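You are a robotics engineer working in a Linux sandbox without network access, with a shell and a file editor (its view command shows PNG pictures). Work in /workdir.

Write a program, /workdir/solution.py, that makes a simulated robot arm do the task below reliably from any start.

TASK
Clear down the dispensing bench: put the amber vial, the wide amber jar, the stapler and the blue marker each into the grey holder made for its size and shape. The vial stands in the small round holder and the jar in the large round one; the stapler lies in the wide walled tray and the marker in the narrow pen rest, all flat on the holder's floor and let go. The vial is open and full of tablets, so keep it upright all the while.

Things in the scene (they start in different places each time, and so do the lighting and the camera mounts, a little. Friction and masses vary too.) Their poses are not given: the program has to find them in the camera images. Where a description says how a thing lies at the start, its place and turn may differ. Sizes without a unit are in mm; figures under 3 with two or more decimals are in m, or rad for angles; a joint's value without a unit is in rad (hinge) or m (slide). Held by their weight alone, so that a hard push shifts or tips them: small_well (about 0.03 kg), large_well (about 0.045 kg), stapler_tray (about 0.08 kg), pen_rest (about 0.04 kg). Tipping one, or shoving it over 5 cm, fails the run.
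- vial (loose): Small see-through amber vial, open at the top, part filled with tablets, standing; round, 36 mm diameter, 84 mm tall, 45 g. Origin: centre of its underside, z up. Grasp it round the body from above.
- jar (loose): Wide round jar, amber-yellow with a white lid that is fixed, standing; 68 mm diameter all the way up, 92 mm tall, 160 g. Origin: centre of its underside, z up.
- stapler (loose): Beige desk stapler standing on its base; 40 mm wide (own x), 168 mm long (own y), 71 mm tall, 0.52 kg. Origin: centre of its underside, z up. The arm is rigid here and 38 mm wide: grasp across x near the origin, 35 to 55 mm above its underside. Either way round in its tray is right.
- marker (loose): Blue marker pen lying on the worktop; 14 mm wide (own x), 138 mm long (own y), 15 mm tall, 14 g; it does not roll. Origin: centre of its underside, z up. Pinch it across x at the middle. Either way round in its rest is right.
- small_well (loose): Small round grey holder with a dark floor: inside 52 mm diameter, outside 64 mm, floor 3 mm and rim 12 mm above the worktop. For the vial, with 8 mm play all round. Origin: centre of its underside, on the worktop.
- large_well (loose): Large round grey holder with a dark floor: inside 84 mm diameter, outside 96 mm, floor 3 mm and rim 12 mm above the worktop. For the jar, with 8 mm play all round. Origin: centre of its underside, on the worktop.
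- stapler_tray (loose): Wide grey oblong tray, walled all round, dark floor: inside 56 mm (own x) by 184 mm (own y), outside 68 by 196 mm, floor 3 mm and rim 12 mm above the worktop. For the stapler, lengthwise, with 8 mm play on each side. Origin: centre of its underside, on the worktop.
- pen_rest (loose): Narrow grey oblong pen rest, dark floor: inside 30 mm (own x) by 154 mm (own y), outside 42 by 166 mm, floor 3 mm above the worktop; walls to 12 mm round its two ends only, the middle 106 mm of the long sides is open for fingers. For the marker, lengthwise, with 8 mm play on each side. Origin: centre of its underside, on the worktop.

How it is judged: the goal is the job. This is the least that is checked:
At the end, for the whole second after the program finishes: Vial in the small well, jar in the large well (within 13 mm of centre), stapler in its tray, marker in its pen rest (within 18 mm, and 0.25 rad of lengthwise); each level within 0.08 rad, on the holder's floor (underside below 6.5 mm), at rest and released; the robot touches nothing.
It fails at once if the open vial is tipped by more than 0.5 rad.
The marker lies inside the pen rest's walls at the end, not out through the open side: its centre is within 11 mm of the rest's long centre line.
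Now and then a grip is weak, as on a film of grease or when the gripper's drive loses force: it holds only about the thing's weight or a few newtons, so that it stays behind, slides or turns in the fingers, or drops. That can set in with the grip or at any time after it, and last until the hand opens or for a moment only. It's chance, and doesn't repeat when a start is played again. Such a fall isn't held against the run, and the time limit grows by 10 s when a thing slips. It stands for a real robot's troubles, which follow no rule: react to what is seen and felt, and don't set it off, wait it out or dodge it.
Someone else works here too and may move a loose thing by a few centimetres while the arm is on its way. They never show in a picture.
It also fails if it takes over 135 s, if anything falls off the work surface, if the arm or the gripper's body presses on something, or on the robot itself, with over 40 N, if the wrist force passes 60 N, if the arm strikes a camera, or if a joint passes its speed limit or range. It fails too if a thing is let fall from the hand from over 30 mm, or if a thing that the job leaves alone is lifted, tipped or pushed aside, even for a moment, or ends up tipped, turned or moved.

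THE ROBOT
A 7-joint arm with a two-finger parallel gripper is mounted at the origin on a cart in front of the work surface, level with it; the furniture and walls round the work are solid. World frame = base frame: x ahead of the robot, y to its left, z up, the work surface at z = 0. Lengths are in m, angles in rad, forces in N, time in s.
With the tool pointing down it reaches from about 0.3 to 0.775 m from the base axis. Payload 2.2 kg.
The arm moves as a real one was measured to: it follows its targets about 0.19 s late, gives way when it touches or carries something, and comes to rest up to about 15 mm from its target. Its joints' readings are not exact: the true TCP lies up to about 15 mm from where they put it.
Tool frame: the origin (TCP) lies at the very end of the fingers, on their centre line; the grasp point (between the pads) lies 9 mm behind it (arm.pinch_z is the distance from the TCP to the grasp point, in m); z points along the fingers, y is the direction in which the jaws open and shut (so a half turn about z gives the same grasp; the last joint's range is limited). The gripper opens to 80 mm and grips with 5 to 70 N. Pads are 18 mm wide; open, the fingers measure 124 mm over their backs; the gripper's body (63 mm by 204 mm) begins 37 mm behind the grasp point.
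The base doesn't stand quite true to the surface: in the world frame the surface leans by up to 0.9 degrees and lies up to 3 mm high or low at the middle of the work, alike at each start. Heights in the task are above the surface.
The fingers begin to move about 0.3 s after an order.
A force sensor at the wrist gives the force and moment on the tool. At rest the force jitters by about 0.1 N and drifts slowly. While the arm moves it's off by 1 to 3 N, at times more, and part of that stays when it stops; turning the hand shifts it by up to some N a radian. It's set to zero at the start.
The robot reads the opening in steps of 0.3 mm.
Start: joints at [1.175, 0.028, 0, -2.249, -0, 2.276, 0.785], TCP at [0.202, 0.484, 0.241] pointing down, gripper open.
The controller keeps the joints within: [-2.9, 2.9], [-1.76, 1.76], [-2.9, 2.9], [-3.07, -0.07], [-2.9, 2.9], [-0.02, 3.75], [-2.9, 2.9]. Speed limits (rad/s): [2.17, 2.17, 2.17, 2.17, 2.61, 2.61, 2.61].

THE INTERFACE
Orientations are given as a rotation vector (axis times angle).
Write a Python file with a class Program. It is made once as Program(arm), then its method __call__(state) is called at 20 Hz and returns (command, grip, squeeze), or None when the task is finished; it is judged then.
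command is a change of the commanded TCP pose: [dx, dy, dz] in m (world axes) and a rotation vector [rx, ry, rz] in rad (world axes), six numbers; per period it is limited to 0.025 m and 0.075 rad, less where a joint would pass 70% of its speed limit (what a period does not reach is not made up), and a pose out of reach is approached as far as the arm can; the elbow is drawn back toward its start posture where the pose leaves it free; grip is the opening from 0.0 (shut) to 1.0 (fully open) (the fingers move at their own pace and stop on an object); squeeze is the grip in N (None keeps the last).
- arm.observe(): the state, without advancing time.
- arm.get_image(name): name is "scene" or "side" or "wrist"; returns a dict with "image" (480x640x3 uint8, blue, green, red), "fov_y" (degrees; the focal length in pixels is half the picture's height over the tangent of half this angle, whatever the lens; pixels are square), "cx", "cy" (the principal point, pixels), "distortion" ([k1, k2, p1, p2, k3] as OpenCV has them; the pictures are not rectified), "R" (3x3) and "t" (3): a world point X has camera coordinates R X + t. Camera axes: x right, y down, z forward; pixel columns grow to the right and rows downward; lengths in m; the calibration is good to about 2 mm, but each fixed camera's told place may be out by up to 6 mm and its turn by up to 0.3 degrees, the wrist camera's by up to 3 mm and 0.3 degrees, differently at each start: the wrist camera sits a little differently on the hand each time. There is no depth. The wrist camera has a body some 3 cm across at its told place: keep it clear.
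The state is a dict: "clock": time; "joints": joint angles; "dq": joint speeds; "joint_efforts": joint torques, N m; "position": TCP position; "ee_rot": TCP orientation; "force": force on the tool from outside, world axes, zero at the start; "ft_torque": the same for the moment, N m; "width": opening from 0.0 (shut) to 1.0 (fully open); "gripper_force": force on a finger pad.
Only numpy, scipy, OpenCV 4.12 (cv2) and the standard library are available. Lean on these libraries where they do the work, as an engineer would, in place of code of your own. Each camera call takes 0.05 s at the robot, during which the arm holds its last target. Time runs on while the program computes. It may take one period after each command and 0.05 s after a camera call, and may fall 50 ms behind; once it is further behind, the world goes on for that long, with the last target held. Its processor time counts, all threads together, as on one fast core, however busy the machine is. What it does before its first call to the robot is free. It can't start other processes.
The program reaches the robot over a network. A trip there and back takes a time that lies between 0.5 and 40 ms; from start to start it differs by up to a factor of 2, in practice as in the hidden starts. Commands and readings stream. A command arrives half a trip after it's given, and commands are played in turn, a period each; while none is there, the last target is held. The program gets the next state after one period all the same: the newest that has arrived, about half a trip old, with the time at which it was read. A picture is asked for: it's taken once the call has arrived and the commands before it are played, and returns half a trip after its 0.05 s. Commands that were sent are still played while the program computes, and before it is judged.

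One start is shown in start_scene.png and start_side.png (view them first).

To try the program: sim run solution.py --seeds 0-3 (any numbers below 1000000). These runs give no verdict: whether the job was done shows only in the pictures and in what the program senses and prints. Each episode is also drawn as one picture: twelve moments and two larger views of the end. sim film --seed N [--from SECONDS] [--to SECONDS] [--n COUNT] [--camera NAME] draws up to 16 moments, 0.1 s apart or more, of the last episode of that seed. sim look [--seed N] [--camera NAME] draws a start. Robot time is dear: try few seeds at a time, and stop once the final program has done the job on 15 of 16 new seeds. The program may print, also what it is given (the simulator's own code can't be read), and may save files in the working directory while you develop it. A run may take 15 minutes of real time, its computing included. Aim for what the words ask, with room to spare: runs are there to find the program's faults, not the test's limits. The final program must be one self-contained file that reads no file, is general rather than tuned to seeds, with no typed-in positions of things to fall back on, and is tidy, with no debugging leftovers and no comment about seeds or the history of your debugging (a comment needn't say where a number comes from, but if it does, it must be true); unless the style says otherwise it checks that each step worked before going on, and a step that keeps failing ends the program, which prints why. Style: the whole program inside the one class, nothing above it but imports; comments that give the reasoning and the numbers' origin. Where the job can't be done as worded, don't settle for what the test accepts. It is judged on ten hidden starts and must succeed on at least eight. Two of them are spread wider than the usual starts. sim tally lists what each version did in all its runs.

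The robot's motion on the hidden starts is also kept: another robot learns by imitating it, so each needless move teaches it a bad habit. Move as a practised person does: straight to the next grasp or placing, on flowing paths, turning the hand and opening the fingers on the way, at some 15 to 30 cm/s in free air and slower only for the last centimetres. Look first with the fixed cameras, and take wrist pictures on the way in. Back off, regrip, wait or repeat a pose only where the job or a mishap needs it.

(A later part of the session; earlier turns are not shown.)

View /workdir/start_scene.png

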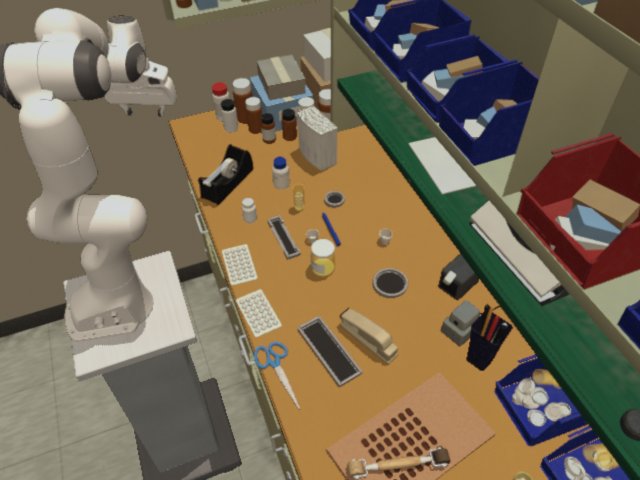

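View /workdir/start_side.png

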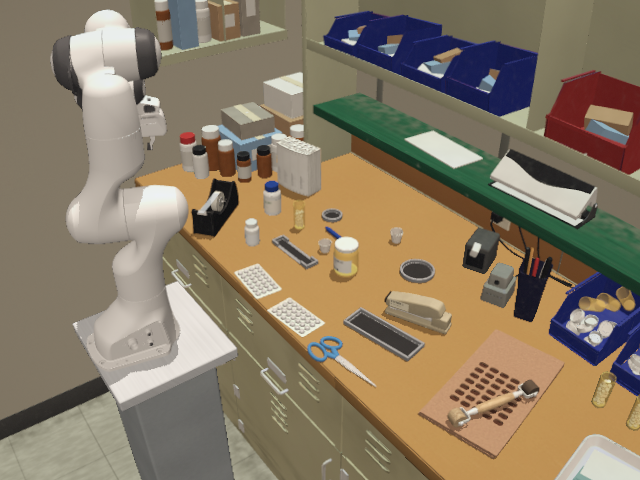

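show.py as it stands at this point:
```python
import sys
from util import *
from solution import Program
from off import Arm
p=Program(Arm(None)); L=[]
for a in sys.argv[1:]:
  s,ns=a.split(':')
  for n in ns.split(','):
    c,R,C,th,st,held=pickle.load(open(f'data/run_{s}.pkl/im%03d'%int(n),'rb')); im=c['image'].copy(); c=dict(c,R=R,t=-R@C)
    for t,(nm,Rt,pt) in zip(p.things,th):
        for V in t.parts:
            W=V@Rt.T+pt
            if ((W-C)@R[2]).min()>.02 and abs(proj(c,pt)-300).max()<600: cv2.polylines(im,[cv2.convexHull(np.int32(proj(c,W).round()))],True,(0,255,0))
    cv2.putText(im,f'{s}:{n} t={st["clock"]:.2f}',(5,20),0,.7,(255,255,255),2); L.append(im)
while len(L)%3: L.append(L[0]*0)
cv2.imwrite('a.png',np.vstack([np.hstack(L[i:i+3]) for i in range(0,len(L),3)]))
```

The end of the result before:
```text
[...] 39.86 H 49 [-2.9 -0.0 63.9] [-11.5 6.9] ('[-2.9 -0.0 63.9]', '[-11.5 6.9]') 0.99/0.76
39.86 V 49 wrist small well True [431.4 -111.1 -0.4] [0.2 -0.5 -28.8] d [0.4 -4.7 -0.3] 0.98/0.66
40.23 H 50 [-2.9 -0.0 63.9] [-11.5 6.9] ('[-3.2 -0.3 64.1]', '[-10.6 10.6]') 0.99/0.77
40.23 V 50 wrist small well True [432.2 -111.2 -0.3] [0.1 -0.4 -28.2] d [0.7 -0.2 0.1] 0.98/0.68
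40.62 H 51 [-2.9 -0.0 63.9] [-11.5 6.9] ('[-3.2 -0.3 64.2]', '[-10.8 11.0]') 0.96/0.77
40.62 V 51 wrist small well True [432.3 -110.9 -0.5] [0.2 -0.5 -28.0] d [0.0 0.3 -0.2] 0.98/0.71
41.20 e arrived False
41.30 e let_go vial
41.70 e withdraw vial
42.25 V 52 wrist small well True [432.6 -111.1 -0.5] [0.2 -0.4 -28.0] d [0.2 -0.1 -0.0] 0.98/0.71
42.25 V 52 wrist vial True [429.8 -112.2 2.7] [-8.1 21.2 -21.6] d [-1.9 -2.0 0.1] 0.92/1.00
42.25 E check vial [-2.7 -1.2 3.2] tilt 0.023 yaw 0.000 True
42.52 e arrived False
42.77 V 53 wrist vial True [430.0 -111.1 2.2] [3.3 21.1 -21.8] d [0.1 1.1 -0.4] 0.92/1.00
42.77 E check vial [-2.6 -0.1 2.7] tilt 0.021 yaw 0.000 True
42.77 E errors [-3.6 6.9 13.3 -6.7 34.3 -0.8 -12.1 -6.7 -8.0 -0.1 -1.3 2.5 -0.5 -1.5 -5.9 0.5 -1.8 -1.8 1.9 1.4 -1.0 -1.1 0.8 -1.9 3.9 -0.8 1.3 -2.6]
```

```bash
cd /workdir; python3 show.py 45:12,13,20,21,23,24 60:27,28,47,48,49,53; grep errors data/run_{45,56,65,71,35}.pkl/log;  grep -v ' [TH] ' data/run_60.pkl/log | grep -v False | cut -c1-130 | awk '$1<24'
```

View /workdir/a.png

```text
data/run_45.pkl/log:41.05 E errors [1.2 1.7 9.6 -10.8 31.2 3.4 -4.9 -7.6 -2.8 -1.0 0.3 -0.6 -2.2 1.7 -2.2 -2.5 4.2 1.5 2.1 -1.7 3.7 -0.4 4.3 2.0 -0.1 -1.8 3.8 0.2]
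data/run_56.pkl/log:27.45 E errors [1.0 -0.6 7.3 -8.6 26.1 2.9 -3.1 -5.2 -0.8 -2.4 -0.8 2.3 -1.1 1.3 -1.1 -0.1 -1.0 2.4 0.3 -1.7 0.0 0.8 -1.2 -1.2 1.4 0.4 -0.6 -0.5]
data/run_65.pkl/log:31.02 E errors [0.0 -3.4 5.6 -3.7 25.6 -6.6 -9.9 -3.5 -4.3 -7.0 1.6 0.7 0.5 -2.6 -1.1 8.7 3.2 2.3 -1.1 -1.0 3.3 0.4 1.8 -4.7 0.6 4.2 1.5 -0.7]
data/run_71.pkl/log:31.41 E errors [0.3 0.7 6.9 -5.6 28.7 -0.6 -4.2 -5.8 -2.7 -3.0 0.4 -0.4 -1.5 3.3 -2.9 -0.7 -2.7 1.2 1.1 -2.2 -1.9 -0.3 1.2 0.4 -1.1 0.6 1.8 -1.0]
data/run_35.pkl/log:34.72 E errors [0.0 0.6 7.4 -8.6 28.9 2.9 -3.8 -8.0 -9.1 -1.5 -0.7 -0.3 -2.5 2.9 1.4 2.3 -1.2 -2.4 0.9 1.9 -0.6 0.5 2.1 -1.0 -2.0 2.3 1.6 0.0]
0.00 V 1 scene stapler tray True [570.9 -238.6 0.0] [0.1 -0.1 179.3] d [4.9 0.4 0.0] 0.98/1.00 0.98/1.00 0.98/1.00 0.98/1.00
0.00 V 2 side stapler tray True [568.1 -236.4 0.0] [0.7 -0.2 177.0] d [-2.9 2.2 0.0] 0.98/1.00
0.00 V 1 scene large well True [504.7 192.1 0.0] [0.2 -0.1 -0.4] d [1.7 2.1 0.0] 0.99/1.00 0.99/1.00 0.99/1.00 0.99/1.00
0.00 V 2 side large well True [504.8 192.4 0.1] [0.5 -0.2 -0.5] d [0.1 0.3 0.1] 0.98/1.00
0.00 V 1 scene pen rest True [458.5 -403.2 0.0] [-0.1 0.0 -174.0] d [3.5 0.8 0.0] 0.96/1.00 0.96/1.00 0.96/1.00 0.96/1.00
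0.00 V 2 side pen rest True [458.4 -403.5 -0.0] [-0.0 -0.0 -174.4] d [-0.1 -0.3 -0.0] 0.99/1.00
0.00 V 1 scene small well True [429.2 -114.6 0.0] [0.1 -0.0 -1.0] d [1.2 1.4 0.0] 0.99/1.00 0.99/1.00 0.99/1.00 0.99/1.00
0.00 V 2 side small well True [429.4 -114.6 0.1] [0.3 -0.2 0.4] d [0.2 -0.0 0.1] 0.99/1.00
1.22 e pick jar
2.92 v 4 wrist large well True [505.6 191.1 0.1] [0.8 -0.4 0.3] d [1.6 -0.2 0.0] 0.90/1.00
2.92 V 4 wrist jar True [642.8 182.4 -0.1] [0.0 0.1 -0.1] d [-1.2 1.4 -0.1] 0.98/0.59 0.98/0.59 0.02/0.78 -
3.29 v 5 wrist large well True [507.4 190.8 0.2] [1.4 -0.6 1.6] d [1.1 -0.4 0.0] 0.97/1.00
3.29 V 5 wrist jar True [644.2 183.6 -0.1] [0.1 -0.1 2.2] d [0.9 0.5 -0.0] 0.76/0.86
3.67 v 6 wrist large well True [505.9 191.5 0.2] [1.7 -1.4 1.2] d [-1.6 0.9 -0.1] 0.99/1.00
3.67 V 6 wrist jar True [643.9 181.3 -0.5] [1.0 -0.4 -1.5] d [-0.4 -1.8 -0.4] 0.99/1.00
5.11 e place jar
5.71 V 7 wrist large well True [505.2 192.2 0.9] [1.5 -1.8 0.2] d [-0.6 0.3 0.2] 0.98/0.71
6.08 V 8 wrist large well True [505.1 192.8 0.9] [1.9 -2.4 -1.1] d [-0.1 0.6 0.1] 0.98/0.71
6.47 V 9 wrist large well True [504.6 192.2 1.0] [1.7 -2.3 -0.8] d [-0.5 -0.6 0.0] 0.97/0.42
6.85 V 10 wrist large well True [504.4 191.4 1.0] [1.2 -2.1 0.2] d [-0.2 -0.8 -0.0] 0.97/0.42
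7.78 e let_go jar
8.18 e pick stapler
8.73 V 11 wrist large well True [504.4 190.1 1.0] [1.1 -2.2 0.9] d [-0.0 -1.3 0.0] 0.98/0.58
8.73 V 11 wrist jar True [508.3 188.9 3.3] [-18.4 -44.8 -996.6] d [2.8 -3.5 -0.7] 0.76/1.00
8.73 E check jar [3.9 -1.3 2.3] tilt 0.046 yaw 0.000 True
9.17 v 12 wrist large well True [503.2 187.5 1.1] [1.2 -2.1 1.4] d [-1.2 -2.7 0.1] 0.95/0.63
9.54 v 13 wrist large well True [502.7 186.7 1.2] [1.4 -2.1 1.7] d [-0.4 -0.9 0.0] 0.98/0.66
9.54 V 13 wrist stapler True [695.6 7.1 -0.4] [-0.5 -0.4 -364.0] d [-2.4 0.1 -0.4] 0.75/0.88 0.75/0.88 0.03/0.74 0.46/0.90 0.42/0.
9.93 V 14 wrist stapler True [694.0 5.4 -0.3] [-0.9 1.7 -370.6] d [-1.5 -1.7 0.1] 0.80/0.77
11.51 e place stapler
12.73 v 16 wrist small well True [425.1 -115.5 1.0] [-0.2 -0.3 2.2] d [-5.2 -0.7 1.0] 0.87/0.79
13.12 v 17 wrist small well True [426.8 -115.3 1.2] [0.2 -0.6 3.6] d [1.6 0.2 0.1] 0.88/0.69
13.50 v 18 scene large well True [502.2 190.7 0.6] [3.9 -4.8 3.9] d [-0.2 -0.1 -0.0] 0.98/0.62
13.50 v 18 scene pen rest True [456.7 -402.3 -0.1] [-0.3 -0.1 -174.4] d [-0.0 0.0 -0.0] 0.96/1.00
13.50 v 18 scene small well True [426.8 -114.9 1.2] [0.4 -0.8 3.5] d [0.1 0.2 0.0] 0.99/1.00
13.50 V 18 scene stapler tray True [565.8 -235.0 0.0] [0.1 -0.5 181.9] d [-0.2 -0.0 0.0] 0.97/0.56
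14.22 e let_go stapler
14.62 e pick vial
15.18 V 19 wrist stapler tray True [566.7 -235.3 0.1] [0.5 -0.4 184.7] d [0.8 -0.3 0.1] 0.97/0.78
15.18 V 19 wrist stapler True [567.0 -235.9 4.2] [-5.8 -3.9 176.2] d [1.1 -2.8 1.1] 0.96/1.00
15.18 E check stapler [0.2 -0.6 4.1] tilt 0.007 yaw -0.008 True
15.56 v 20 wrist stapler tray True [567.2 -235.1 0.0] [1.3 0.1 190.9] d [0.6 0.3 -0.1] 0.98/0.61
15.56 V 20 wrist vial True [695.1 -149.1 -0.1] [0.4 0.6 -2.5] d [3.1 8.9 -0.1] 0.77/0.64 0.76/0.64 0.05/1.00 0.22/0.52
15.94 v 21 wrist stapler tray True [567.9 -235.0 0.1] [1.8 0.0 192.9] d [0.6 0.1 0.0] 0.95/0.51
15.94 V 21 wrist vial True [696.1 -146.6 -0.2] [1.0 0.5 -7.1] d [1.0 2.5 -0.0] 0.20/0.70 0.65/0.74 0.08/1.00 0.02/1.00
16.32 v 22 wrist stapler tray True [567.2 -235.1 0.2] [2.0 0.2 191.7] d [-0.4 -0.6 -0.0] 0.93/0.39
16.32 V 22 wrist vial True [695.9 -147.9 -0.1] [1.3 1.5 -8.0] d [-0.1 -1.1 0.1] 0.90/0.96
17.65 e place vial
18.98 v 24 wrist stapler tray True [562.7 -234.5 1.2] [1.4 0.0 180.2] d [-4.7 1.1 1.1] 0.89/0.67
19.36 v 25 wrist stapler tray True [562.3 -234.7 1.0] [3.3 0.1 178.8] d [-0.3 -0.2 -0.2] 0.96/0.41
19.36 V 25 wrist small well True [427.4 -114.1 0.7] [1.5 -0.8 2.6] d [-0.5 2.6 -0.5] 0.93/1.00
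19.74 V 26 wrist small well True [427.5 -113.3 0.5] [1.6 -0.5 1.6] d [0.1 0.8 -0.2] 0.99/1.00
20.12 V 27 wrist small well True [428.7 -112.6 0.3] [1.5 -0.2 1.8] d [1.2 0.7 -0.2] 0.98/0.72
20.81 e let_go vial
21.21 e pick marker
21.76 V 28 wrist small well True [429.4 -112.4 0.2] [1.6 -0.1 1.5] d [0.7 0.3 -0.0] 0.98/0.71
21.76 V 28 wrist marker True [468.1 36.3 -0.2] [0.2 -0.0 -174.0] d [4.1 5.3 -0.2] 0.74/0.66 0.01/0.82 0.75/0.66 0.65/0.67 0.65/0.6
21.76 V 28 wrist vial True [439.2 -112.6 2.0] [10.2 -65.0 -20.0] d [7.9 0.7 -1.3] 0.90/1.00
21.76 E check vial [9.8 -0.3 1.7] tilt 0.066 yaw 0.000 True
22.39 v 29 wrist small well True [429.6 -111.4 0.2] [1.4 -0.2 2.2] d [0.1 0.9 -0.1] 0.98/0.71
22.39 V 29 wrist marker True [468.9 36.8 -1.1] [-1.2 -0.0 -171.1] d [0.6 0.1 -0.9] 0.56/1.00 0.56/1.00 0.04/1.00 0.46/1.00 0.09/1.
22.77 v 30 wrist small well True [429.5 -110.9 0.5] [0.8 -0.2 3.1] d [-0.5 0.5 -0.1] 0.98/0.50
22.77 V 30 wrist marker True [467.1 35.6 -0.2] [0.1 -0.1 2977.3] d [-1.6 -1.4 0.8] 0.52/1.00 0.52/1.00 0.10/1.00 0.59/1.00 0.65/1.
23.15 V 31 wrist marker True [466.7 35.1 -1.7] [1.9 -0.1 -162.0] d [-0.4 -0.5 -1.5] 0.43/1.00 0.43/1.00 0.04/1.00 0.61/1.00 0.06/0
```

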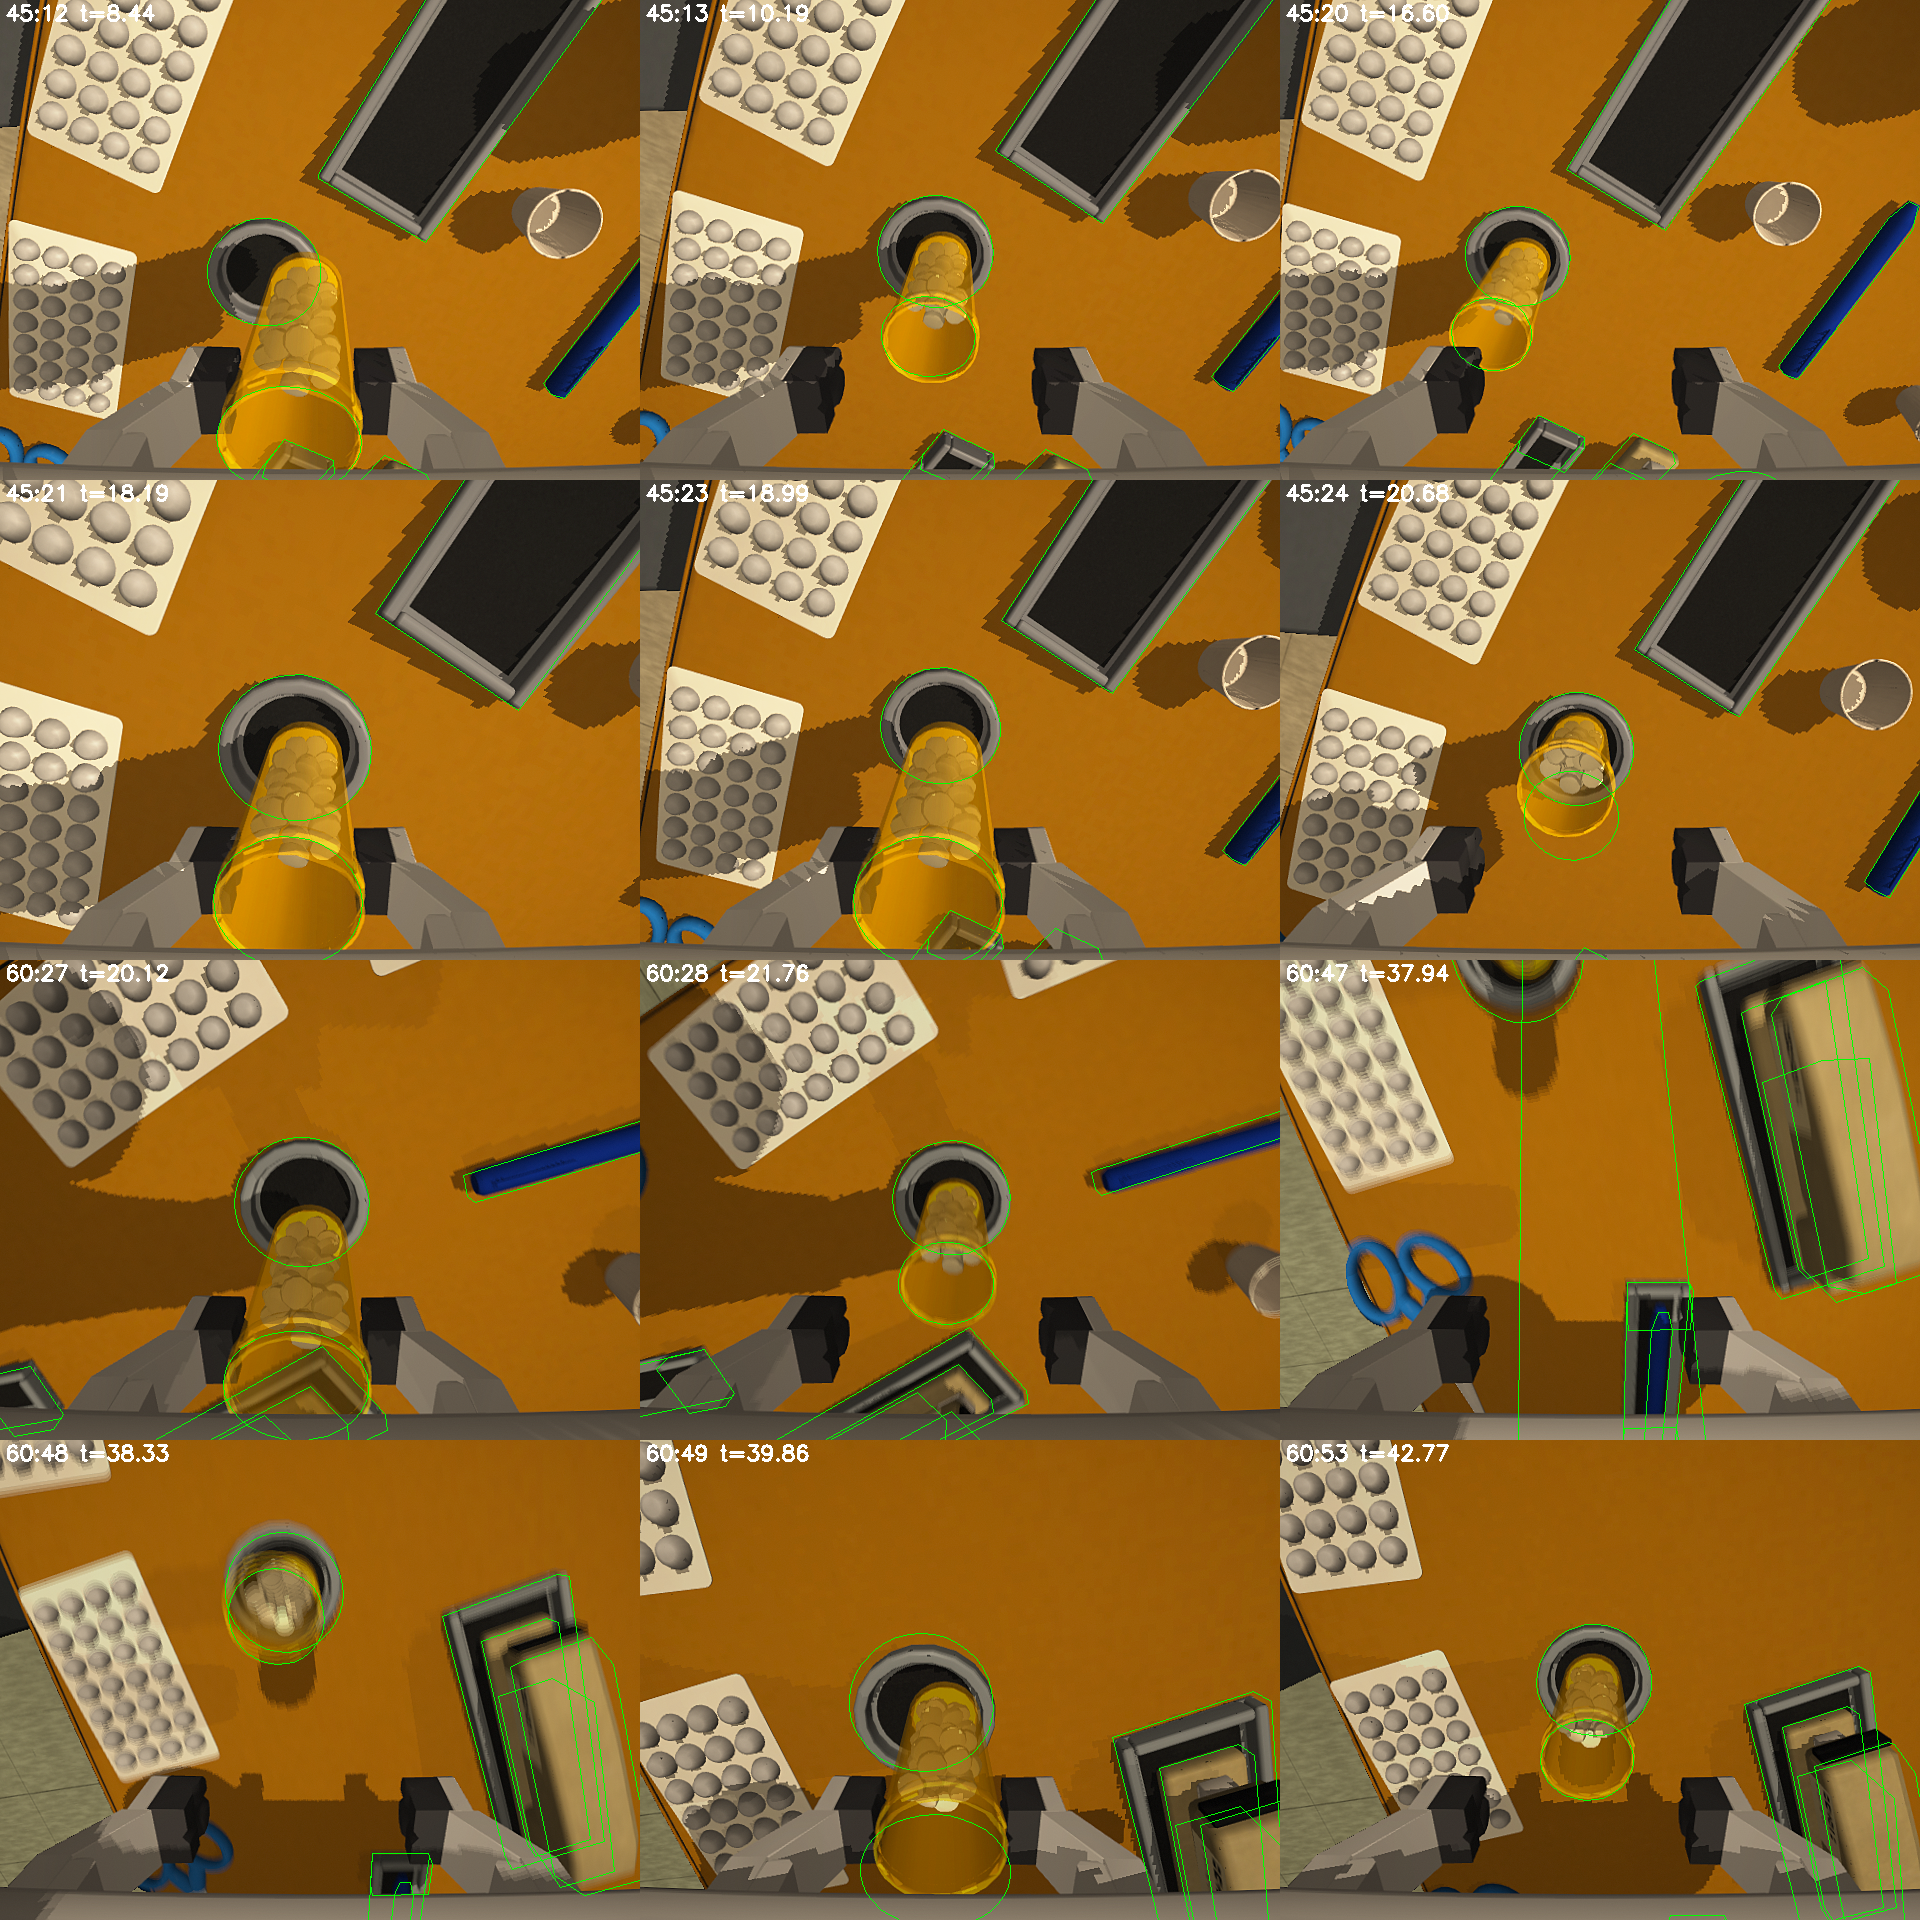

